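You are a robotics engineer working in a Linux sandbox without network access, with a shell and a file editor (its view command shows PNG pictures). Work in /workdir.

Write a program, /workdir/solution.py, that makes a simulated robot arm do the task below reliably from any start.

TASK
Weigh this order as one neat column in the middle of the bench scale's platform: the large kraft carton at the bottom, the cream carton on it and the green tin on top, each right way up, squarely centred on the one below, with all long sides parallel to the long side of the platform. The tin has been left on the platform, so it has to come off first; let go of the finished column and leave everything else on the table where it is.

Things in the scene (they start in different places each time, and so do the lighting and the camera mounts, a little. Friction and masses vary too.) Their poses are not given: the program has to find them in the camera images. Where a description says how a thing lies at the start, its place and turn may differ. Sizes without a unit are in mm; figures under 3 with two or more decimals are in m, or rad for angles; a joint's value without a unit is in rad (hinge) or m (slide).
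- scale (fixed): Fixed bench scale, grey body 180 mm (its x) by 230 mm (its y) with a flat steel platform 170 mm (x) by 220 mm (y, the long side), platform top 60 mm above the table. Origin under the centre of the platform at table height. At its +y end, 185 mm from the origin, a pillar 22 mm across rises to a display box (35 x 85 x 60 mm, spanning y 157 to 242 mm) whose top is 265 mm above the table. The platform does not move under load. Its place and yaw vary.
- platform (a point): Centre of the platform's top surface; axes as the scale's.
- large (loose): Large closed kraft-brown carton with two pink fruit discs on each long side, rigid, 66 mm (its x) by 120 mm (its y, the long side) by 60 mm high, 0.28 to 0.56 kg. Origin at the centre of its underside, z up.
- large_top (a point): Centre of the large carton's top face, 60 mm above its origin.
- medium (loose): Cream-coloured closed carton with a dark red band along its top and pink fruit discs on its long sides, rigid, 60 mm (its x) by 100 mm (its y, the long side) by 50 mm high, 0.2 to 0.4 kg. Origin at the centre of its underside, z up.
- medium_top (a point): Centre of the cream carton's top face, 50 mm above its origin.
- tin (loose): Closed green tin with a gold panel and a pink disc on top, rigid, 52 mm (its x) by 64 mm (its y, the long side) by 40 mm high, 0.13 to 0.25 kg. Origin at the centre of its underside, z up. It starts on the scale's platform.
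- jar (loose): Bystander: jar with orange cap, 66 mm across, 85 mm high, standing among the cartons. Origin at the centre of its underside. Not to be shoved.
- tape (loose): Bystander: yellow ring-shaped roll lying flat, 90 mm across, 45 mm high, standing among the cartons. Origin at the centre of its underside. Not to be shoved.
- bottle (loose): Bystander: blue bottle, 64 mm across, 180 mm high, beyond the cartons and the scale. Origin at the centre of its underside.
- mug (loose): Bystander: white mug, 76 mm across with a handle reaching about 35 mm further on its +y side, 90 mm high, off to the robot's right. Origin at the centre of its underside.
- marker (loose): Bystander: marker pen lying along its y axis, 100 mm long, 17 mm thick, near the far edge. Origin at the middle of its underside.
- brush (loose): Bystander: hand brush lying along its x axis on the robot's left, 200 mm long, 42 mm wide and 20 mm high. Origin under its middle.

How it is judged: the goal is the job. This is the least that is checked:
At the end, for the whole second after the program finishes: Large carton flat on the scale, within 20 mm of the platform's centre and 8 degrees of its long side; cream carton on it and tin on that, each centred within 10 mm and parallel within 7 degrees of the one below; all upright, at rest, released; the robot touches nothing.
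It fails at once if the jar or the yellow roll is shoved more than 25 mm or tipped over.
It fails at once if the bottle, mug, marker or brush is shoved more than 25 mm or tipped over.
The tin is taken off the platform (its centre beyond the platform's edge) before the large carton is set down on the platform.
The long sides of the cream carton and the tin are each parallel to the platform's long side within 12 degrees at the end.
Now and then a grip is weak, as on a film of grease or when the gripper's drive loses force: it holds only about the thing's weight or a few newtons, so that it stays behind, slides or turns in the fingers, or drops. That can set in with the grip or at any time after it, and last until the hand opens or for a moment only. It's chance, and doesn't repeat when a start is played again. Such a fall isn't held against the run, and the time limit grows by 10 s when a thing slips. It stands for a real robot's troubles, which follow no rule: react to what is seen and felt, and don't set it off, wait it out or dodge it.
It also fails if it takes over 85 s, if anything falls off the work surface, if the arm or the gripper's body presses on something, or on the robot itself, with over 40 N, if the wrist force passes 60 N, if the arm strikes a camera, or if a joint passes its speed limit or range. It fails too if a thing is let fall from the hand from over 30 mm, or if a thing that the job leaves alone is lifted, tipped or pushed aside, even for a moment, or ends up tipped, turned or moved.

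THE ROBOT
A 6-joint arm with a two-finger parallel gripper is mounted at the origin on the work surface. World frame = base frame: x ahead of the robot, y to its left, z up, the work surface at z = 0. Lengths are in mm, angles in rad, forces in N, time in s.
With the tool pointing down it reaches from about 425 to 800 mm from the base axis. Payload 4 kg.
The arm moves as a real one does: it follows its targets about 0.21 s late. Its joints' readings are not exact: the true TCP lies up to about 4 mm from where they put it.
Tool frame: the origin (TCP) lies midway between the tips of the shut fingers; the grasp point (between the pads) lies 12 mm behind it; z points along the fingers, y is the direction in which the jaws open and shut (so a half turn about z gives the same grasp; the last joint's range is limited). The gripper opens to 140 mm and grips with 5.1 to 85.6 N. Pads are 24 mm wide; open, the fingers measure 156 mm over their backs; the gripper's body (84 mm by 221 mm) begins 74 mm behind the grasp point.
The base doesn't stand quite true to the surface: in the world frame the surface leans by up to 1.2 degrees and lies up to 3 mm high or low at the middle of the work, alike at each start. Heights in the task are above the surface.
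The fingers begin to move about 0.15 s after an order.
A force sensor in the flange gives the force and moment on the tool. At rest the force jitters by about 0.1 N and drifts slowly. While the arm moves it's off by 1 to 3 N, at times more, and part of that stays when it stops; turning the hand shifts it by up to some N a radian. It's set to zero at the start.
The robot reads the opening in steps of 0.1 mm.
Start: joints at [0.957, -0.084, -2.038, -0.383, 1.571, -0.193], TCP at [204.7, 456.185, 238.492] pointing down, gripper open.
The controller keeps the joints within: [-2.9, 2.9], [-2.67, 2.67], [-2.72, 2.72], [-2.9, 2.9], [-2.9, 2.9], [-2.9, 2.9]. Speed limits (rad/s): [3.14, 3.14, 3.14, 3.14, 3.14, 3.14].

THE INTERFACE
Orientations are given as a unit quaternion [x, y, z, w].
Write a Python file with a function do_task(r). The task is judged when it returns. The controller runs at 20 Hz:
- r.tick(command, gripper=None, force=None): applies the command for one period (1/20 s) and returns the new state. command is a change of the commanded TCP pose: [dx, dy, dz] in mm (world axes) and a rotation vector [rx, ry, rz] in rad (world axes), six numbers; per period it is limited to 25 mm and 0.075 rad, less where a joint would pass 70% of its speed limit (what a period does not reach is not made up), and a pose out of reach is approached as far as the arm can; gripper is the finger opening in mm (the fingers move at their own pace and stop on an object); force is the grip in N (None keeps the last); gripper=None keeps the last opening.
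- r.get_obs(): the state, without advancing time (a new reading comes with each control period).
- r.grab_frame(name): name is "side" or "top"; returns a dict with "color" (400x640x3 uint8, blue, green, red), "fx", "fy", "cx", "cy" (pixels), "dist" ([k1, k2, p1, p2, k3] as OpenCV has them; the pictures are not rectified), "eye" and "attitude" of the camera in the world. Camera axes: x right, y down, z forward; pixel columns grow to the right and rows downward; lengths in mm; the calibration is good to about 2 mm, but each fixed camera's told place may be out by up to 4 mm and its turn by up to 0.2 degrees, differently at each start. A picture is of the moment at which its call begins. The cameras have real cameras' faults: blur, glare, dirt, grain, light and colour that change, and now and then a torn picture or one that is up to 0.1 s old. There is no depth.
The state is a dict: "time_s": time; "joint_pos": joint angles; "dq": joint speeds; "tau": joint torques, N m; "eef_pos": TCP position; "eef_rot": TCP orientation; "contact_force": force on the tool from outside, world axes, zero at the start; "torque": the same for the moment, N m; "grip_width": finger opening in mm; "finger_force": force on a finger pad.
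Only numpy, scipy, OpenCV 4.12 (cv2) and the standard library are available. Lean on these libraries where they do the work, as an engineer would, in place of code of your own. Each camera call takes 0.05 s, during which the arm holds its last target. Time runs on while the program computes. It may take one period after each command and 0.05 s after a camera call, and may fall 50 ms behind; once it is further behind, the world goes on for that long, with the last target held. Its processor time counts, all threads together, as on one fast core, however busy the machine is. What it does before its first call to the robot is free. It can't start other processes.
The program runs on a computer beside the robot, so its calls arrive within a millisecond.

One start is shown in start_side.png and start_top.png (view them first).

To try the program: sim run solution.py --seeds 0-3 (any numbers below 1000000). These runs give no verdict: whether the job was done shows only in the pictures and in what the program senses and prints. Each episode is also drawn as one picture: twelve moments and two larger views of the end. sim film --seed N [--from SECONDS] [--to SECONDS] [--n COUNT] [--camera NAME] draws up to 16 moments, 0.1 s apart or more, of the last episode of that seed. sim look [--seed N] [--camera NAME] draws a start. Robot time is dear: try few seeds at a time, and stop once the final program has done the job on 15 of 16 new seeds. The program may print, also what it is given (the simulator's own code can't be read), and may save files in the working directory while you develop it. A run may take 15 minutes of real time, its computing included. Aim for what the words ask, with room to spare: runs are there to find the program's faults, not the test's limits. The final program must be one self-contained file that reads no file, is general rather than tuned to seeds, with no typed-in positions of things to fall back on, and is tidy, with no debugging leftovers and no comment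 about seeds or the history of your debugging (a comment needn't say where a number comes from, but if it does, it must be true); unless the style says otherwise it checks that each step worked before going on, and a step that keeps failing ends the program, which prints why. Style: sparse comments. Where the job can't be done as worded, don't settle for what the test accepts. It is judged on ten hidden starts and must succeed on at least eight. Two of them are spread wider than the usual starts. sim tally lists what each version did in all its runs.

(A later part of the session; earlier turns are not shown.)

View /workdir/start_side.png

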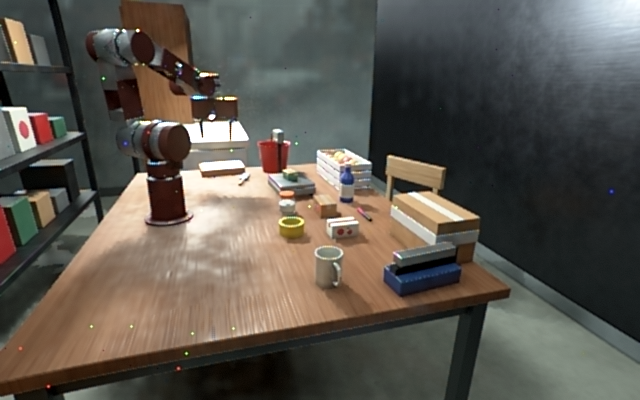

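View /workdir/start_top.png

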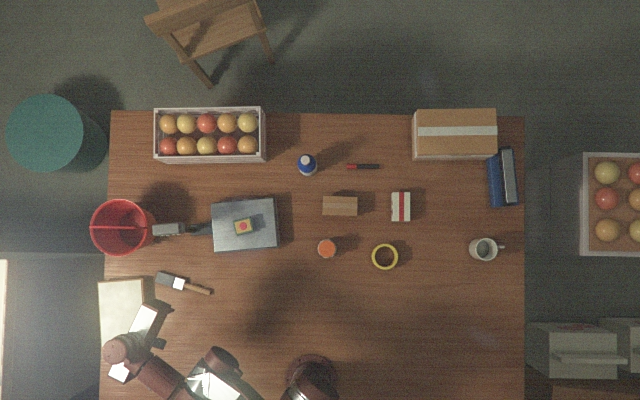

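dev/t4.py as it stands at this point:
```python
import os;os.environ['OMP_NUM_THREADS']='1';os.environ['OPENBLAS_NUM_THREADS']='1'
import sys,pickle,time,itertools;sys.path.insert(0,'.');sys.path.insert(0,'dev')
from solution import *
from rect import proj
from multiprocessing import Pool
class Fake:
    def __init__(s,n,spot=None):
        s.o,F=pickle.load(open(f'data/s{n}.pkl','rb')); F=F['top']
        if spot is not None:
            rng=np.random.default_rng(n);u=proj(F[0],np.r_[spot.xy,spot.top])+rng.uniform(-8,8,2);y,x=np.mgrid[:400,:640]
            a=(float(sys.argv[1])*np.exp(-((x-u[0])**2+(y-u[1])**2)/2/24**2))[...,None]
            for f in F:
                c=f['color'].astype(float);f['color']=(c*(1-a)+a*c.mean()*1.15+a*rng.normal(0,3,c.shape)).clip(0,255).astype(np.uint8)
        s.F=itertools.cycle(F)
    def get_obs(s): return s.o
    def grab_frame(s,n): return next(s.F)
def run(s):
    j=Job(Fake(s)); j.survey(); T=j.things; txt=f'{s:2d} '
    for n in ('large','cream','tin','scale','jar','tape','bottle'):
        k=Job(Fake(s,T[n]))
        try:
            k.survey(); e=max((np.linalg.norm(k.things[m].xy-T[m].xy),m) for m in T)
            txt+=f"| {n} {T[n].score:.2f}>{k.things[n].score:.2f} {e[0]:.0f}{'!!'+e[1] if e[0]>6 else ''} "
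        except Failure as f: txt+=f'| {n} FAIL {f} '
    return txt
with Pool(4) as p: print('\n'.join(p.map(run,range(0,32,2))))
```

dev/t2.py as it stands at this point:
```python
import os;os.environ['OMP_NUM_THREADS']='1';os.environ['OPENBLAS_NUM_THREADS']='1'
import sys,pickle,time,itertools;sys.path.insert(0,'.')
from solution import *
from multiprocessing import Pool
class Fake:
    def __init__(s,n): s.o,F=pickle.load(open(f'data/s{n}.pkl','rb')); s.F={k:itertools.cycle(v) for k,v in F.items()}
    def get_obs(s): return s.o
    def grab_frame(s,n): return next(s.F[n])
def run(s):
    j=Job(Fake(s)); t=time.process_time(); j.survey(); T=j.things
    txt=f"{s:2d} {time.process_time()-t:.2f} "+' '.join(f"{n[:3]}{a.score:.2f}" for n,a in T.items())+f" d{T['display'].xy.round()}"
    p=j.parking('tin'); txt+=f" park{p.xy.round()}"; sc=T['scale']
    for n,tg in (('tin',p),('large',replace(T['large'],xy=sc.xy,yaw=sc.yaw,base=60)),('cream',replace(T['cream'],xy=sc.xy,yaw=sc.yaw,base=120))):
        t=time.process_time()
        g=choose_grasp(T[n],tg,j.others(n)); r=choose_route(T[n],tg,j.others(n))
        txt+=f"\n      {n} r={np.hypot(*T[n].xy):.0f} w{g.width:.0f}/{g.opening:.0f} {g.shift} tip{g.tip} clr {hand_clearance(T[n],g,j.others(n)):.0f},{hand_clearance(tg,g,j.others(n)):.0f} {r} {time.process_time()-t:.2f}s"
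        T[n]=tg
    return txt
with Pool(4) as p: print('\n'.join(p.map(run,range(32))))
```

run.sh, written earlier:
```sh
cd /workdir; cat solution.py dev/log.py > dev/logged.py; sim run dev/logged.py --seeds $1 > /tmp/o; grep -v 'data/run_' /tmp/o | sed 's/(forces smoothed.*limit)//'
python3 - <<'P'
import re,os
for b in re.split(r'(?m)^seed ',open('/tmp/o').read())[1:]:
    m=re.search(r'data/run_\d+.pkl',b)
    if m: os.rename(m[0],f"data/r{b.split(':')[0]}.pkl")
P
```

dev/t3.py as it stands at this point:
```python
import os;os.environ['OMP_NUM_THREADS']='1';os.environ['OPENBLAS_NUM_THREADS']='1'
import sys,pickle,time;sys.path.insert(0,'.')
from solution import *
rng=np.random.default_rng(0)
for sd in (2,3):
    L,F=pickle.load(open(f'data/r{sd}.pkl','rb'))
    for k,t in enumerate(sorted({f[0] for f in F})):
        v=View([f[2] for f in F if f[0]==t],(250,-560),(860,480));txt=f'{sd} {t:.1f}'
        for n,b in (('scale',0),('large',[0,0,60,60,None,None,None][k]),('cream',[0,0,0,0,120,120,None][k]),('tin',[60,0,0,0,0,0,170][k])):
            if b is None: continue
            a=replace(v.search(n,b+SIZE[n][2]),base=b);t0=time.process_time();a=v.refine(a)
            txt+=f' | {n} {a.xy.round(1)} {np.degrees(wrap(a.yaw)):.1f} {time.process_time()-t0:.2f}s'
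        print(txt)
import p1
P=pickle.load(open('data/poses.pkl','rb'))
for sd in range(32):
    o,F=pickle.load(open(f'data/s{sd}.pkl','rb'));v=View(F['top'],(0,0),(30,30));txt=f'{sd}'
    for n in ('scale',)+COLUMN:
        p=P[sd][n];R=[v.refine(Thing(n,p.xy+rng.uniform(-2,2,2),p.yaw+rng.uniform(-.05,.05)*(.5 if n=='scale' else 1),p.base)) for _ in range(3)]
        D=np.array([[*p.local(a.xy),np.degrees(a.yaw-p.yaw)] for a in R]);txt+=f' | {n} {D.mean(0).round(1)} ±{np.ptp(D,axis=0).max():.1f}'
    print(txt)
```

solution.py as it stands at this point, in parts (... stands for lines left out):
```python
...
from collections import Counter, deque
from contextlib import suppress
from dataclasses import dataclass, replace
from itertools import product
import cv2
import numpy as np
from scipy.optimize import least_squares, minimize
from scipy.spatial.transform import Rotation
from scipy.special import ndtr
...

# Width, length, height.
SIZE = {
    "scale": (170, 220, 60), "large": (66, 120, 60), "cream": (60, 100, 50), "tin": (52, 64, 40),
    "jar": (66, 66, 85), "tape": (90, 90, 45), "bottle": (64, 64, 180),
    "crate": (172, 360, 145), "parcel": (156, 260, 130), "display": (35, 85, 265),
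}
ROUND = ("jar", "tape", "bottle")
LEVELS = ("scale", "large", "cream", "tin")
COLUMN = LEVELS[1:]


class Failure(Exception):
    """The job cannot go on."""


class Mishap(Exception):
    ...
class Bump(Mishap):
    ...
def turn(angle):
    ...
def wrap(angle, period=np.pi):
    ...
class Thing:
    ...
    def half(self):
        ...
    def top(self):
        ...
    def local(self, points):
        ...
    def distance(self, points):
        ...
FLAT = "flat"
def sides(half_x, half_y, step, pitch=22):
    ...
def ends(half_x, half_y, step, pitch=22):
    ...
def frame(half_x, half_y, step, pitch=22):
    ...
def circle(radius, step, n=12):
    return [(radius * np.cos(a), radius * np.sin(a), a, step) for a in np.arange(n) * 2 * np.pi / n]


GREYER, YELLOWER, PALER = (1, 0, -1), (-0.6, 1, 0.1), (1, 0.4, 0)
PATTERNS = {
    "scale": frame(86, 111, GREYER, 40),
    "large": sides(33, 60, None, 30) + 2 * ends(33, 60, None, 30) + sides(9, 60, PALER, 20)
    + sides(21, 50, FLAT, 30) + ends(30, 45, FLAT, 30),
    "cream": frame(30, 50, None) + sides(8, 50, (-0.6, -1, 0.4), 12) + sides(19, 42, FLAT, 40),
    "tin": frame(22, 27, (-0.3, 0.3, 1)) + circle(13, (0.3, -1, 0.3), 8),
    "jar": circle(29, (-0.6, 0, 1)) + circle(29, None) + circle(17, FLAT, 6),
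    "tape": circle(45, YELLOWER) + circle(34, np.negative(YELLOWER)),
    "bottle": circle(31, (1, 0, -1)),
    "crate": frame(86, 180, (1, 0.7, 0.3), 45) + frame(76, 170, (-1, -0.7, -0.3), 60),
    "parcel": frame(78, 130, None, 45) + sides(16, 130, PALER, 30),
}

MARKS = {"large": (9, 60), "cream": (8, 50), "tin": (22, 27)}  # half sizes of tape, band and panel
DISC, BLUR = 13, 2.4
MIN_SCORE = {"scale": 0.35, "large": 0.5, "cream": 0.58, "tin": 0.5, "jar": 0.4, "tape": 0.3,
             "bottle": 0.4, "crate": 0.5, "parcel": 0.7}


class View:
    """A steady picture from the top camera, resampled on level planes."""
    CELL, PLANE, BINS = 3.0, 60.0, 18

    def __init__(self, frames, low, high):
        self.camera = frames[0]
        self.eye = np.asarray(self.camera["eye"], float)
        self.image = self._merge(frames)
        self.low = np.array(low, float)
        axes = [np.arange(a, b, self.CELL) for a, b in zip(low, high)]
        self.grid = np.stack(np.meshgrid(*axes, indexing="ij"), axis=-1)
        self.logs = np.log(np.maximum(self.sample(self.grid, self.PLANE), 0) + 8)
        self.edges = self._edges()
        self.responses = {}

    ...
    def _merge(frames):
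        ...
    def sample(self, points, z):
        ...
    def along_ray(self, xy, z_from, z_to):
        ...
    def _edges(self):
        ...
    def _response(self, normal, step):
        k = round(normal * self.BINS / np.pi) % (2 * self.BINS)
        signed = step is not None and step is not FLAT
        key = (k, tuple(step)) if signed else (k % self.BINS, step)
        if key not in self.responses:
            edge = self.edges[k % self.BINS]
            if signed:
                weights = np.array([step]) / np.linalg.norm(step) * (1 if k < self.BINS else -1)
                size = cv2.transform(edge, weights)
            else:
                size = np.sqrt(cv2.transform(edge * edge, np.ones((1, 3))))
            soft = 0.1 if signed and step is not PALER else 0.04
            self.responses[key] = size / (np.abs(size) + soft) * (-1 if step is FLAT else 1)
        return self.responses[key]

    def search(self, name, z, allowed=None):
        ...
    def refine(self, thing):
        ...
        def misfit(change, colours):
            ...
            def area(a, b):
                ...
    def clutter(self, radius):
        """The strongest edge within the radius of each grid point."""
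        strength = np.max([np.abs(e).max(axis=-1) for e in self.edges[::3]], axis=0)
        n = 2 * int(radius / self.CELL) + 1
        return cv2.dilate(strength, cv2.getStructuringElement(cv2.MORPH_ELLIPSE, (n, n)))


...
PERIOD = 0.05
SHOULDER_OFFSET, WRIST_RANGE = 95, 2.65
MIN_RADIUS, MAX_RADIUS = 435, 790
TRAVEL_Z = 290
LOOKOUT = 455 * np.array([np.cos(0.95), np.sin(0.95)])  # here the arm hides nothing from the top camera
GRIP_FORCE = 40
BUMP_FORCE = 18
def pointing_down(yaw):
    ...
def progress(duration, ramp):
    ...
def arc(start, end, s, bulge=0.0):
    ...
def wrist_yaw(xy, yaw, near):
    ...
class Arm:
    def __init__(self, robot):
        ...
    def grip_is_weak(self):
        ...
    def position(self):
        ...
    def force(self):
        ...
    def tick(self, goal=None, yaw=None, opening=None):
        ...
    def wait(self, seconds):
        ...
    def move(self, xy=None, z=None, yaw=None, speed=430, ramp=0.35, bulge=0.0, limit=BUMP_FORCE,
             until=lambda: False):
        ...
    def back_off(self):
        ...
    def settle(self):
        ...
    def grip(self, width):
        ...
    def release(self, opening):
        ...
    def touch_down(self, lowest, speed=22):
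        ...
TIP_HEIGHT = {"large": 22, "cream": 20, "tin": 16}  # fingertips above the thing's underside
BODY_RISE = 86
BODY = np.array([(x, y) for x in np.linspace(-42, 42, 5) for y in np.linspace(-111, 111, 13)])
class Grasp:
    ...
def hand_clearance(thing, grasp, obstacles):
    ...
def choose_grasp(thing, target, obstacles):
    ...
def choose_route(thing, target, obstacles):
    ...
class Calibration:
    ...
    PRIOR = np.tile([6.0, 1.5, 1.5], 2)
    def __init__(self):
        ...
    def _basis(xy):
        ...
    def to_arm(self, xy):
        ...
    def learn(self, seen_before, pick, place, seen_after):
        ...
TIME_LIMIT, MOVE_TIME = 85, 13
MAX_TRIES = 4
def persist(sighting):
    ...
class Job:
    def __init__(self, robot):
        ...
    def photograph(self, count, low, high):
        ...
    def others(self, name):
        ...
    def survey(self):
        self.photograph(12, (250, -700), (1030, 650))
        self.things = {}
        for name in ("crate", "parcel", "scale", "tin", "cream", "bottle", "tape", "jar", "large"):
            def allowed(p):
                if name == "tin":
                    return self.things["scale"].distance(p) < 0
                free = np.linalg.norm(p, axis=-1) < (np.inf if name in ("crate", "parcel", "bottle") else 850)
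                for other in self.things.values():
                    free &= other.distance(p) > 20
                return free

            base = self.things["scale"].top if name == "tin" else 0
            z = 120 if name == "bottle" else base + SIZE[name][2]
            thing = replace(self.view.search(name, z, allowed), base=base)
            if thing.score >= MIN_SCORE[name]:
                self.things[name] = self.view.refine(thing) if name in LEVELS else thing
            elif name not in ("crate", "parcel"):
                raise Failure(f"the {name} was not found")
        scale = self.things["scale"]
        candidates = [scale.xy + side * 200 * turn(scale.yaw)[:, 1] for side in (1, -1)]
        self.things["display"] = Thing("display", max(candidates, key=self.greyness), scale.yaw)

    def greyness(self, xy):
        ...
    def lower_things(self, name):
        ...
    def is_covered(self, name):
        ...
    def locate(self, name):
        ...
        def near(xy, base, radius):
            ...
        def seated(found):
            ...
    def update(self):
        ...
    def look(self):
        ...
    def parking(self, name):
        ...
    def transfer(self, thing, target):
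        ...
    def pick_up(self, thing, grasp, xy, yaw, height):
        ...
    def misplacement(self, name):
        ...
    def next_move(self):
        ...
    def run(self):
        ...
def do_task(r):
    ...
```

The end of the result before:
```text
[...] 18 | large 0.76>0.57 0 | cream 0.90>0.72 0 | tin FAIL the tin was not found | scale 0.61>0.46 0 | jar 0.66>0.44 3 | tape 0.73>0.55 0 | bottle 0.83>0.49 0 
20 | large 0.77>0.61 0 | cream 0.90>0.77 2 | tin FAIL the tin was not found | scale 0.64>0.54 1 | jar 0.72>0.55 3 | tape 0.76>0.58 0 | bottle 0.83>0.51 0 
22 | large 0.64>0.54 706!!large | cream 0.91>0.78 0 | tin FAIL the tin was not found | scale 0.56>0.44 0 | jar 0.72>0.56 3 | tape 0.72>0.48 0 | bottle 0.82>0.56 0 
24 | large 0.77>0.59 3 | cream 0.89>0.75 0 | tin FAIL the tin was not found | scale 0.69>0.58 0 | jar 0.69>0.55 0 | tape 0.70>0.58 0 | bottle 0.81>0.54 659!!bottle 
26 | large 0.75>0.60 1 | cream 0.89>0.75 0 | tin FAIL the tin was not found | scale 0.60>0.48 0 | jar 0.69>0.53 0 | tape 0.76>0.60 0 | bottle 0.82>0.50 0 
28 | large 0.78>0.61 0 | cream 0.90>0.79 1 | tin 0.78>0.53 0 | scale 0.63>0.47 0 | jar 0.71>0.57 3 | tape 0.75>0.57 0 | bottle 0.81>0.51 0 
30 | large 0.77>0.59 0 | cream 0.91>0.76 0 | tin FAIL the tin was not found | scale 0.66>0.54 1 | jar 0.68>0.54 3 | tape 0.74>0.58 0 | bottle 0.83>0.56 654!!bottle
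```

```bash
cd /workdir; python3 - <<'E'
s=open('solution.py').read()
def rep(a,b):
    global s
    assert s.count(a)==1,(s.count(a),a); s=s.replace(a,b)
rep('''        self.responses = {}
''','''        self.strength = np.sqrt(cv2.transform(sum(e * e for e in self.edges), np.ones((1, 3))) / self.BINS)
        self.contrast = A0 + A1 * cv2.GaussianBlur(self.strength, (0, 0), A2)
        self.responses = {}
''')
rep('''            soft = 0.1 if signed and step is not PALER else 0.04\n''','')
rep('np.abs(size) + soft','np.abs(size) + self.contrast')
rep('''        strength = np.max([np.abs(e).max(axis=-1) for e in self.edges[::3]], axis=0)\n''','')
rep('cv2.dilate(strength','cv2.dilate(self.strength')
rep('circle(31, (1, 0, -1)),','circle(31, (1, 0, -1)) + circle(31, None, 6),')
open('solution.py','w').write(s)
E
cat > dev/t5.py <<'E'
import sys;sys.argv=['',0.8]
exec(open('dev/t4.py').read().split('def run')[0])
import solution,p1
P=pickle.load(open('data/poses.pkl','rb'))
N=('large','cream','tin','scale','jar','tape','bottle','crate','parcel')
def run(a):
    s,par=a; solution.A0,solution.A1,solution.A2=par; T=P[s]; out=[]
    mk=lambda f:View([f.grab_frame('') for _ in range(6)],(250,-700),(1030,650))
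    v=mk(Fake(s))
    for n in N:
        z=120 if n=='bottle' else T[n].top
        near=lambda p:np.linalg.norm(p-T[n].xy,axis=-1)<15
        def far(p):
            m=np.linalg.norm(p,axis=-1)<(850 if n not in('bottle','crate','parcel') else 2000)
            for k in N:
                if k==n or (n not in ('crate','parcel') and (k in('crate','parcel') or n=='large')): m&=T[k].distance(p)>20
            return m
        w=mk(Fake(s,T[n])) if n not in('crate','parcel') else v
        out.append((v.search(n,z,near).score,w.search(n,z,near).score,v.search(n,z,far).score))
    return out
for par in ((0.02,0.5,8),(0.01,1.0,8),(0.02,1.0,14),(0.01,2.0,8)):
    with Pool(4) as p: R=np.array(p.map(run,[(s,par) for s in range(0,32,2)]))
    print(par)
    for i,n in enumerate(N): print(f"  {n:7s} clean {R[:,i,0].min():.2f}..{R[:,i,0].max():.2f} smudged {R[:,i,1].min():.2f}/{np.median(R[:,i,1]):.2f} false {np.median(R[:,i,2]):.2f}/{R[:,i,2].max():.2f}")
E
python3 dev/t5.py
```

```text
(0.02, 0.5, 8)
  large   clean 0.65..0.75 smudged 0.49/0.59 false 0.47/0.52
  cream   clean 0.82..0.86 smudged 0.76/0.79 false 0.57/0.59
  tin     clean 0.70..0.78 smudged 0.58/0.66 false 0.49/0.53
  scale   clean 0.48..0.69 smudged 0.42/0.57 false 0.29/0.35
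  jar     clean 0.67..0.74 smudged 0.57/0.66 false 0.54/0.57
  tape    clean 0.58..0.73 smudged 0.68/0.70 false 0.37/0.40
  bottle  clean 0.67..0.80 smudged 0.53/0.69 false 0.59/0.61
  crate   clean 0.61..0.86 smudged 0.61/0.71 false 0.41/0.44
  parcel  clean 0.83..0.87 smudged 0.83/0.85 false 0.65/0.70
(0.01, 1.0, 8)
  large   clean 0.62..0.69 smudged 0.50/0.56 false 0.42/0.46
  cream   clean 0.72..0.79 smudged 0.69/0.73 false 0.50/0.54
  tin     clean 0.57..0.67 smudged 0.49/0.60 false 0.38/0.42
  scale   clean 0.36..0.57 smudged 0.32/0.48 false 0.23/0.29
  jar     clean 0.59..0.67 smudged 0.54/0.62 false 0.45/0.50
  tape    clean 0.44..0.61 smudged 0.60/0.62 false 0.29/0.32
  bottle  clean 0.57..0.70 smudged 0.49/0.61 false 0.49/0.51
  crate   clean 0.53..0.78 smudged 0.53/0.62 false 0.35/0.40
  parcel  clean 0.76..0.81 smudged 0.76/0.78 false 0.55/0.61
(0.02, 1.0, 14)
  large   clean 0.60..0.70 smudged 0.44/0.53 false 0.41/0.47
  cream   clean 0.77..0.82 smudged 0.70/0.73 false 0.50/0.54
  tin     clean 0.60..0.70 smudged 0.45/0.55 false 0.42/0.47
  scale   clean 0.38..0.59 smudged 0.33/0.48 false 0.23/0.26
  jar     clean 0.60..0.69 smudged 0.51/0.60 false 0.46/0.50
  tape    clean 0.49..0.65 smudged 0.59/0.62 false 0.32/0.36
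  bottle  clean 0.57..0.75 smudged 0.43/0.60 false 0.52/0.55
  crate   clean 0.55..0.80 smudged 0.55/0.65 false 0.35/0.39
  parcel  clean 0.76..0.81 smudged 0.76/0.79 false 0.54/0.60
(0.01, 2.0, 8)
  large   clean 0.51..0.58 smudged 0.41/0.47 false 0.34/0.36
  cream   clean 0.58..0.67 smudged 0.55/0.60 false 0.38/0.43
  tin     clean 0.41..0.51 smudged 0.34/0.45 false 0.26/0.29
  scale   clean 0.23..0.41 smudged 0.20/0.34 false 0.16/0.19
  jar     clean 0.46..0.55 smudged 0.43/0.50 false 0.35/0.38
  tape    clean 0.29..0.45 smudged 0.44/0.47 false 0.20/0.23
  bottle  clean 0.41..0.54 smudged 0.36/0.46 false 0.37/0.38
  crate   clean 0.43..0.64 smudged 0.43/0.50 false 0.27/0.32
  parcel  clean 0.63..0.69 smudged 0.63/0.66 false 0.42/0.47
```

```bash
cd /workdir; python3 - <<'E'
s=open('solution.py').read()
def rep(a,b):
    global s
    assert s.count(a)==1,(s.count(a),a); s=s.replace(a,b)
rep('A0 + A1 * cv2.GaussianBlur(self.strength, (0, 0), A2)','0.01 + cv2.GaussianBlur(self.strength, (0, 0), 8)')
a=s.index('MIN_SCORE = ');b=s.index('class View')
s=s[:a]+'''MIN_SCORE = {"scale": 0.28, "large": 0.45, "cream": 0.55, "tin": 0.43, "jar": 0.4, "tape": 0.33,
             "bottle": 0.35, "crate": 0.42, "parcel": 0.63}


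'''+s[b:]
rep('(np.inf if name in ("crate", "parcel", "bottle") else 850)','(np.inf if name in PROPS else 900 if name == "bottle" else 830)')
rep('elif name not in ("crate", "parcel"):','elif name not in PROPS:')
rep('ROUND = ("jar", "tape", "bottle")\n','ROUND = ("jar", "tape", "bottle")\nPROPS = ("crate", "parcel")  # tall scenery, kept clear of if it is there\n')
open('solution.py','w').write(s)
E
python3 dev/t4.py 0.8 | grep -c -E '!!|FAIL';python3 dev/t4.py 0.8 | grep -E '!!|FAIL'; python3 dev/t2.py | grep park | cut -c1-130; bash dev/run.sh 100-107
```

```text
0
 0 1.46 cra0.54 par0.80 sca0.49 tin0.66 cre0.78 bot0.57 tap0.55 jar0.65 lar0.64 dis0.00 d[661. 394.] park[440. 292.]
 1 1.22 cra0.60 par0.80 sca0.45 tin0.67 cre0.76 bot0.70 tap0.56 jar0.67 lar0.66 dis0.00 d[498. 444.] park[583.  58.]
 2 1.37 cra0.58 par0.76 sca0.53 tin0.64 cre0.72 bot0.65 tap0.46 jar0.59 lar0.67 dis0.00 d[624. 399.] park[400. 256.]
 3 1.45 cra0.70 par0.78 sca0.50 tin0.63 cre0.74 bot0.65 tap0.51 jar0.67 lar0.69 dis0.00 d[525. 401.] park[362. 241.]
 4 1.25 cra0.65 par0.78 sca0.55 tin0.64 cre0.78 bot0.63 tap0.51 jar0.65 lar0.68 dis0.00 d[550. 358.] park[ 357. -252.]
 5 1.40 cra0.60 par0.78 sca0.37 tin0.67 cre0.76 bot0.66 tap0.57 jar0.68 lar0.67 dis0.00 d[629. 437.] park[543.   8.]
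 6 1.46 cra0.63 par0.80 sca0.52 tin0.65 cre0.79 bot0.68 tap0.50 jar0.60 lar0.69 dis0.00 d[589. 406.] park[408. 248.]
 7 1.26 cra0.59 par0.76 sca0.47 tin0.65 cre0.76 bot0.65 tap0.49 jar0.67 lar0.71 dis0.00 d[624. 437.] park[407. 223.]
 8 1.47 cra0.68 par0.81 sca0.53 tin0.63 cre0.77 bot0.65 tap0.50 jar0.65 lar0.62 dis0.00 d[511. 444.] park[390. 229.]
 9 1.52 cra0.72 par0.79 sca0.46 tin0.63 cre0.76 bot0.65 tap0.51 jar0.63 lar0.67 dis0.00 d[562. 404.] park[416. 338.]
10 1.45 cra0.65 par0.78 sca0.56 tin0.66 cre0.76 bot0.67 tap0.52 jar0.65 lar0.66 dis0.00 d[664. 395.] park[427. 201.]
11 1.29 cra0.62 par0.77 sca0.47 tin0.64 cre0.75 bot0.67 tap0.56 jar0.62 lar0.65 dis0.00 d[608. 407.] park[375. 266.]
12 1.20 cra0.62 par0.78 sca0.44 tin0.67 cre0.77 bot0.69 tap0.44 jar0.63 lar0.67 dis0.00 d[604. 444.] park[577.  18.]
13 1.54 cra0.69 par0.79 sca0.36 tin0.63 cre0.76 bot0.65 tap0.57 jar0.69 lar0.65 dis0.00 d[640. 440.] park[418. 220.]
14 1.46 cra0.72 par0.76 sca0.36 tin0.63 cre0.76 bot0.67 tap0.52 jar0.67 lar0.66 dis0.00 d[537. 407.] park[433.  46.]
15 1.26 cra0.74 par0.76 sca0.46 tin0.63 cre0.76 bot0.65 tap0.51 jar0.67 lar0.63 dis0.00 d[655. 430.] park[403. 288.]
16 1.18 cra0.61 par0.77 sca0.47 tin0.65 cre0.76 bot0.68 tap0.49 jar0.63 lar0.63 dis0.00 d[599. 410.] park[375. 221.]
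17 1.23 cra0.65 par0.80 sca0.47 tin0.65 cre0.77 bot0.68 tap0.52 jar0.66 lar0.68 dis0.00 d[608. 405.] park[421. 210.]
18 1.13 cra0.60 par0.76 sca0.47 tin0.66 cre0.75 bot0.70 tap0.50 jar0.63 lar0.67 dis0.00 d[628. 426.] park[552. -31.]
19 1.19 cra0.53 par0.78 sca0.49 tin0.57 cre0.75 bot0.65 tap0.52 jar0.65 lar0.66 dis0.00 d[633. 439.] park[430. 369.]
20 1.14 cra0.72 par0.78 sca0.52 tin0.57 cre0.75 bot0.69 tap0.55 jar0.65 lar0.68 dis0.00 d[548. 414.] park[381. 247.]
21 1.22 cra0.62 par0.77 sca0.52 tin0.62 cre0.76 bot0.66 tap0.53 jar0.65 lar0.68 dis0.00 d[662. 423.] park[468. 381.]
22 1.15 cra0.55 par0.78 sca0.49 tin0.61 cre0.77 bot0.68 tap0.61 jar0.65 lar0.62 dis0.00 d[535. 400.] park[388. 239.]
23 1.15 cra0.64 par0.77 sca0.52 tin0.56 cre0.75 bot0.68 tap0.45 jar0.66 lar0.67 dis0.00 d[648. 416.] park[428. 272.]
24 1.12 cra0.69 par0.78 sca0.57 tin0.62 cre0.77 bot0.65 tap0.46 jar0.63 lar0.64 dis0.00 d[551. 422.] park[387. 201.]
25 1.20 cra0.70 par0.78 sca0.50 tin0.68 cre0.74 bot0.66 tap0.56 jar0.66 lar0.65 dis0.00 d[559. 389.] park[357. 251.]
26 1.20 cra0.58 par0.77 sca0.45 tin0.65 cre0.75 bot0.68 tap0.53 jar0.66 lar0.65 dis0.00 d[531. 403.] park[371. 229.]
27 1.14 cra0.59 par0.80 sca0.52 tin0.65 cre0.77 bot0.65 tap0.47 jar0.64 lar0.67 dis0.00 d[617. 403.] park[419. 179.]
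28 1.22 cra0.53 par0.79 sca0.50 tin0.66 cre0.77 bot0.67 tap0.56 jar0.66 lar0.65 dis0.00 d[666. 434.] park[396. 220.]
29 1.18 cra0.67 par0.78 sca0.57 tin0.60 cre0.76 bot0.66 tap0.44 jar0.63 lar0.66 dis0.00 d[568. 418.] park[371. 264.]
30 1.26 cra0.78 par0.79 sca0.52 tin0.65 cre0.76 bot0.67 tap0.53 jar0.60 lar0.68 dis0.00 d[532. 414.] park[546.  -6.]
31 1.32 cra0.61 par0.78 sca0.49 tin0.64 cre0.75 bot0.65 tap0.50 jar0.64 lar0.68 dis0.00 d[613. 396.] park[443. 182.]
seed 100: ran (56.51 s, 2.41 s of it while the program computed)
  peaks : {'wrist_N': 12.59, 'joint_speed': 0.48}
  printed:
    0.0 tin(602.2,246.8,33.8,b60,s0.66) -> tin(436.7,298.1,-56.2,b0,s0.66) e=[0. 0.]
       12.8 touch tip=16.6 w=51.816
       15.2 seen tin(436.4,296.1,-56.3,b0,s0.60)
    15.2 large(520.2,-117.2,-77.2,b0,s0.67) -> large(593.8,219.5,-21.0,b60,s0.67) e=[1.3 2.3]
       25.9 touch tip=26.7 w=65.824
       28.6 seen large(594.5,221.2,-20.8,b60,s0.62)
    28.6 cream(592.1,-271.6,-84.9,b0,s0.76) -> cream(594.5,221.2,-20.8,b120,s0.76) e=[2.7 1.8]
       40.2 touch tip=32.0 w=59.839999999999996
       42.7 seen cream(594.2,219.7,-20.6,b120,s0.76)
    42.7 tin(436.4,296.1,-56.4,b0,s0.60) -> tin(594.2,219.7,-20.6,b170,s0.60) e=[1.3 2.3]
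       52.2 touch tip=14.2 w=51.816
       54.7 seen tin(595.4,220.6,-20.2,b170,s0.59)
    large: 1.8 mm and 0.2 degrees from the one below.
    cream: 1.5 mm and 0.2 degrees from the one below.
    tin: 1.5 mm and 0.4 degrees from the one below.
seed 101: ran (56.64 s, 2.09 s of it while the program computed)
  peaks : {'wrist_N': 12.87, 'joint_speed': 0.53}
  printed:
    0.0 tin(568.9,224.5,10.2,b60,s0.63) -> tin(433.9,266.7,-79.8,b0,s0.63) e=[0. 0.]
       11.7 touch tip=16.6 w=51.816
       14.1 seen tin(434.1,269.2,-79.7,b0,s0.63)
    14.1 large(672.0,-223.5,46.1,b0,s0.65) -> large(606.0,212.0,4.2,b60,s0.65) e=[-2.1 -2.4]
        Grasp(twist=1.5707963267948966, width=np.float64(66.0), opening=np.float64(94.0), shift=array([0, 0]), tip=22)
       25.9 touch tip=29.0 w=65.824
       28.5 seen large(605.8,212.4,4.1,b60,s0.63)
    28.5 cream(509.0,-36.0,-56.4,b0,s0.77) -> cream(605.8,212.4,4.1,b120,s0.77) e=[-2.3 -2.4]
       39.0 touch tip=23.5 w=59.839999999999996
       41.6 seen cream(604.9,214.6,4.2,b120,s0.75)
    41.6 tin(434.1,269.2,-79.9,b0,s0.63) -> tin(604.9,214.6,4.2,b170,s0.63) e=[-2.  -2.8]
       52.4 touch tip=15.0 w=51.816
       54.9 seen tin(605.0,216.0,3.7,b170,s0.62)
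    large: 0.4 mm and 0.0 degrees from the one below.
    cream: 2.4 mm and 0.1 degrees from the one below.
    tin: 1.4 mm and 0.6 degrees from the one below.
seed 102: ran (56.43 s, 2.23 s of it while the program computed)
  peaks : {'wrist_N': 11.81, 'joint_speed': 0.56}
  printed:
    0.0 tin(568.0,214.9,-17.1,b60,s0.61) -> tin(384.6,266.8,72.9,b0,s0.61) e=[0. 0.]
       11.7 touch tip=16.4 w=51.816
       14.0 seen tin(394.6,271.9,72.5,b0,s0.59)
    14.0 large(560.4,-301.7,80.0,b0,s0.66) -> large(546.1,230.6,-9.2,b60,s0.66) e=[-2.5 -6.4]
       26.0 touch tip=30.9 w=65.96000000000001
       28.5 seen large(547.5,233.2,-9.3,b60,s0.64)
    28.5 cream(659.4,-45.1,22.7,b0,s0.75) -> cream(547.5,233.2,-9.3,b120,s0.75) e=[-4.5 -6. ]
        Grasp(twist=0.0, width=np.float64(100.0), opening=np.float64(140.0), shift=array([0., 0.]), tip=20)
       40.0 touch tip=25.2 w=99.96
       42.4 seen cream(547.2,234.3,-9.3,b120,s0.69)
    42.4 tin(394.7,271.9,72.4,b0,s0.58) -> tin(547.2,234.3,-9.3,b170,s0.58) e=[-3.  -7.4]
       52.3 touch tip=15.7 w=51.816
       54.6 seen tin(548.0,233.3,-8.9,b170,s0.55)
    large: 3.0 mm and 0.1 degrees from the one below.
    cream: 1.1 mm and 0.0 degrees from the one below.
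    tin: 1.2 mm and 0.3 degrees from the one below.
seed 103: ran (56.53 s, 2.43 s of it while the program computed)
  peaks : {'wrist_N': 14.56, 'joint_speed': 0.63}
  printed:
    0.0 tin(531.2,246.1,-36.2,b60,s0.66) -> tin(356.1,251.2,53.8,b0,s0.66) e=[0. 0.]
       12.8 touch tip=15.9 w=51.952
       15.1 seen tin(365.4,257.2,54.9,b0,s0.61)
    15.1 large(355.8,-286.4,45.1,b0,s0.64) -> large(558.4,214.3,16.8,b60,s0.64) e=[ -1.2 -10.7]
       27.3 touch tip=30.4 w=65.824
       29.9 seen large(558.8,216.2,16.3,b60,s0.61)
    29.9 cream(547.9,-9.3,81.7,b0,s0.75) -> cream(558.8,216.2,16.3,b120,s0.75) e=[ -2.  -10.5]
       40.1 touch tip=23.6 w=59.839999999999996
       42.6 seen cream(558.6,216.7,16.0,b120,s0.74)
    42.6 tin(365.4,257.2,55.0,b0,s0.61) -> tin(558.6,216.7,16.0,b170,s0.61) e=[ -1.3 -11.9]
       52.3 touch tip=15.4 w=51.816
       54.7 seen tin(559.0,215.1,16.1,b170,s0.59)
    large: 2.0 mm and 0.5 degrees from the one below.
    cream: 0.5 mm and 0.3 degrees from the one below.
    tin: 1.6 mm and 0.1 degrees from the one below.
seed 104: ran (58.78 s, 2.03 s of it while the program computed)
  peaks : {'wrist_N': 12.63, 'joint_speed': 0.55}
  printed:
    0.0 tin(595.4,251.9,3.2,b60,s0.62) -> tin(445.7,322.5,-86.8,b0,s0.62) e=[0. 0.]
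       11.5 touch tip=16.9 w=51.816
       13.9 seen tin(436.1,326.1,-86.2,b0,s0.62)
    13.9 large(427.6,-96.2,81.7,b0,s0.66) -> large(592.9,232.5,-17.0,b60,s0.66) e=[ 4.9 -3.7]
       24.7 touch tip=26.8 w=65.824
       27.3 seen large(593.0,231.3,-16.6,b60,s0.63)
    27.3 cream(516.9,-335.6,-40.9,b0,s0.76) -> cream(593.0,231.3,-16.6,b120,s0.76) e=[ 3.2 -3.2]
    The grip on the cream is weak: setting it down and gripping again.
       41.8 touch tip=28.4 w=59.839999999999996
       44.3 seen cream(593.8,232.5,-16.2,b120,s0.71)
    44.3 tin(436.1,326.1,-86.2,b0,s0.62) -> tin(593.8,232.5,-16.2,b170,s0.62) e=[ 5.1 -3.9]
       54.5 touch tip=14.1 w=51.816
       57.0 seen tin(594.9,233.4,-16.2,b170,s0.58)
    large: 1.2 mm and 0.4 degrees from the one below.
    cream: 1.5 mm and 0.4 degrees from the one below.
    tin: 1.4 mm and 0.0 degrees from the one below.
seed 105: ran (62.69 s, 2.34 s of it while the program computed)
  peaks : {'wrist_N': 11.83, 'joint_speed': 0.58}
  printed:
    0.0 tin(578.5,297.8,58.5,b60,s0.59) -> tin(421.9,294.2,-31.5,b0,s0.59) e=[0. 0.]
        Grasp(twist=0.0, width=np.float64(64.0), opening=np.float64(104.0), shift=array([0., 0.]), tip=16)
    The grip on the tin is weak: setting it down and gripping again.
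       14.6 touch tip=15.2 w=63.78399999999999
       16.9 seen tin(441.2,298.8,-31.5,b0,s0.57)
    16.9 large(345.5,-245.2,82.2,b0,s0.62) -> large(587.4,258.5,0.0,b60,s0.62) e=[ -6.9 -10.7]
       29.2 touch tip=30.6 w=65.96000000000001
       31.8 seen large(588.1,259.6,-0.5,b60,s0.64)
    31.8 cream(539.8,-11.7,55.2,b0,s0.77) -> cream(588.1,259.6,-0.5,b120,s0.77) e=[ -7.9 -10.7]
       42.4 touch tip=24.5 w=59.839999999999996
       44.9 seen cream(588.4,259.6,-0.5,b120,s0.76)
    44.9 tin(441.2,298.8,-31.7,b0,s0.57) -> tin(588.4,259.6,-0.5,b170,s0.57) e=[ -7.9 -11.2]
        Grasp(twist=0.0, width=np.float64(64.0), opening=np.float64(104.0), shift=array([0., 0.]), tip=16)
    The grip on the tin is weak: setting it down and gripping again.
    The grip on the tin is weak: setting it down and gripping again.
       58.4 touch tip=14.6 w=63.78399999999999
       60.8 seen tin(588.9,259.0,-0.3,b170,s0.60)
    large: 1.3 mm and 0.6 degrees from the one below.
    cream: 0.4 mm and 0.0 degrees from the one below.
    tin: 0.8 mm and 0.2 degrees from the one below.
seed 106: ran (62.71 s, 2.11 s of it while the program computed)
  peaks : {'wrist_N': 19.73, 'joint_speed': 0.6}
  printed:
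    0.0 tin(636.4,155.8,-56.8,b60,s0.59) -> tin(421.8,155.2,33.2,b0,s0.59) e=[0. 0.]
    The grip on the tin is weak: setting it down and gripping again.
    The grip on the tin is weak: setting it down and gripping again.
       16.2 touch tip=15.5 w=51.816
       18.8 seen tin(424.9,152.8,33.7,b0,s0.60)
    18.8 large(439.2,-276.2,-77.8,b0,s0.65) -> large(610.3,190.4,-1.8,b60,s0.65) e=[-3.3  3.1]
       30.3 touch tip=29.3 w=65.96000000000001
       33.0 seen large(608.6,195.8,-1.5,b60,s0.64)
    33.0 cream(443.3,-80.5,-80.7,b0,s0.77) -> cream(608.6,195.8,-1.5,b120,s0.77) e=[-0.5  2.5]
       43.9 touch tip=24.3 w=59.976
       46.5 seen cream(608.7,198.0,-1.5,b120,s0.71)
    46.5 tin(425.0,152.8,33.7,b0,s0.60) -> tin(608.7,198.0,-1.5,b170,s0.60) e=[-1.5  2. ]
    The grip on the tin is weak: setting it down and gripping again.
       58.4 touch tip=16.3 w=51.816
       60.9 seen tin(608.4,197.8,-1.6,b170,s0.58)
    large: 5.6 mm and 0.3 degrees from the one below.
    cream: 2.2 mm and 0.0 degrees from the one below.
    tin: 0.4 mm and 0.1 degrees from the one below.
seed 107: ran (57.94 s, 2.19 s of it while the program computed)
  peaks : {'wrist_N': 14.21, 'joint_speed': 0.57}
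  printed:
    0.0 tin(604.8,248.1,56.8,b60,s0.64) -> tin(418.9,195.4,-33.2,b0,s0.64) e=[0. 0.]
       12.7 touch tip=15.2 w=51.816
       15.1 seen tin(425.5,194.4,-32.8,b0,s0.60)
    15.1 large(645.8,-185.2,88.9,b0,s0.74) -> large(585.0,211.3,10.8,b60,s0.74) e=[-3.1  5.2]
       26.3 touch tip=28.5 w=65.96000000000001
       29.0 seen large(585.4,211.4,10.6,b60,s0.62)
    29.0 cream(406.4,-368.0,-35.4,b0,s0.77) -> cream(585.4,211.4,10.6,b120,s0.77) e=[-3.   5.3]
       41.4 touch tip=29.1 w=59.839999999999996
       43.9 seen cream(585.2,213.1,10.6,b120,s0.74)
    43.9 tin(425.6,194.5,-32.7,b0,s0.59) -> tin(585.2,213.1,10.6,b170,s0.59) e=[-3.4  5.4]
       53.7 touch tip=15.8 w=51.816
       56.1 seen tin(585.6,214.6,10.1,b170,s0.57)
    large: 0.4 mm and 0.2 degrees from the one below.
    cream: 1.7 mm and 0.1 degrees from the one below.
    tin: 1.6 mm and 0.6 degrees from the one below.
seed 100 drawn, picture: /workdir/pics/film_46_100.png
seed 101 drawn, picture: /workdir/pics/film_46_101.png
seed 102 drawn, picture: /workdir/pics/film_46_102.png
seed 103 drawn, picture: /workdir/pics/film_46_103.png
seed 104 drawn, picture: /workdir/pics/film_46_104.png
seed 105 drawn, picture: /workdir/pics/film_46_105.png
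seed 106 drawn, picture: /workdir/pics/film_46_106.png
seed 107 drawn, picture: /workdir/pics/film_46_107.png
8 run
```

```bash
cd /workdir; cat > dev/ff.py <<'E'
import pickle,sys,numpy as np
for s in sys.argv[1:]:
    L,F=pickle.load(open(f'data/r{s}.pkl','rb'))
    idx=[i for i,l in enumerate(L) if l[2] is not None]+[len(L)]
    for a,b in zip(idx,idx[1:]):
        if L[a][2]==0:
            ff=np.array([l[0]['finger_force'] for l in L[a:b]]);k=np.argmax(ff>30)
            low=np.where(ff[k+2:]<30)[0]
            if len(low):
                i=k+2+low[0]; print(s,f"{L[a][0]['time_s']:.1f} onset +{(i-k)*.05:.2f}s n={len(low)}/{len(ff)-k}",ff[max(i-4,0):i+16].round().astype(int).tolist(),[round(l[0]['grip_width'],1) for l in L[a+i-1:a+i+12:3]])
E
python3 dev/ff.py 100 101 102 103 104 105 106 107 0 21 22 2 3 4
```

View /workdir/pics/film_46_105.png

```text
100 34.5 onset +1.70s n=2/109 [40, 40, 40, 35, 26, 25, 40, 40, 40, 40, 40, 40, 40, 40, 40, 40, 40, 40, 40, 40] [59.8, 59.8, 59.8, 59.8, 59.8]
104 33.4 onset +0.15s n=13/16 [0, 40, 40, 40, 22, 8, 7, 7, 7, 7, 7, 7, 7, 7, 7, 7, 7] [59.8, 60.0, 60.0, 60.0, 60.0]
105 6.2 onset +0.20s n=13/17 [40, 40, 40, 40, 20, 18, 18, 17, 17, 17, 17, 17, 17, 17, 17, 17, 17] [63.9, 63.9, 63.9, 63.9, 63.9]
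105 49.3 onset +0.15s n=13/16 [0, 40, 40, 40, 22, 8, 8, 7, 7, 7, 7, 7, 7, 7, 7, 7, 7] [63.8, 63.9, 63.9, 63.9, 63.9]
105 51.2 onset +0.15s n=14/17 [0, 40, 40, 40, 28, 21, 21, 21, 21, 21, 21, 21, 21, 21, 21, 21, 21, 21] [63.8, 63.9, 63.9, 63.9, 63.9]
106 6.5 onset +0.25s n=5/22 [40, 40, 40, 40, 30, 12, 11, 11, 11, 40, 40, 40, 40, 40, 40, 40, 40, 40, 40, 40] [51.8, 52.0, 51.8, 51.8, 51.8]
106 8.7 onset +0.20s n=13/17 [40, 40, 40, 40, 16, 12, 11, 11, 11, 11, 11, 11, 11, 11, 11, 11, 11] [51.8, 52.0, 52.0, 52.0, 52.0]
106 50.9 onset +0.25s n=13/18 [40, 40, 40, 32, 21, 20, 20, 20, 20, 20, 20, 20, 20, 20, 20, 20, 20] [51.8, 52.0, 52.0, 52.0, 52.0]
0 6.0 onset +0.20s n=11/15 [40, 40, 40, 40, 13, 6, 6, 6, 6, 6, 6, 6, 6, 0, 0] [51.8, 52.0, 52.0, 52.0, 7.8]
0 44.4 onset +0.15s n=11/14 [0, 40, 40, 40, 30, 7, 5, 5, 5, 5, 5, 5, 5, 0, 0] [100.0, 100.1, 100.1, 100.0, 48.3]
21 48.1 onset +2.35s n=65/112 [40, 40, 40, 40, 24, 16, 15, 15, 15, 15, 15, 15, 15, 15, 15, 15, 15, 15, 15, 15] [51.8, 52.0, 52.0, 52.0, 52.0]
```

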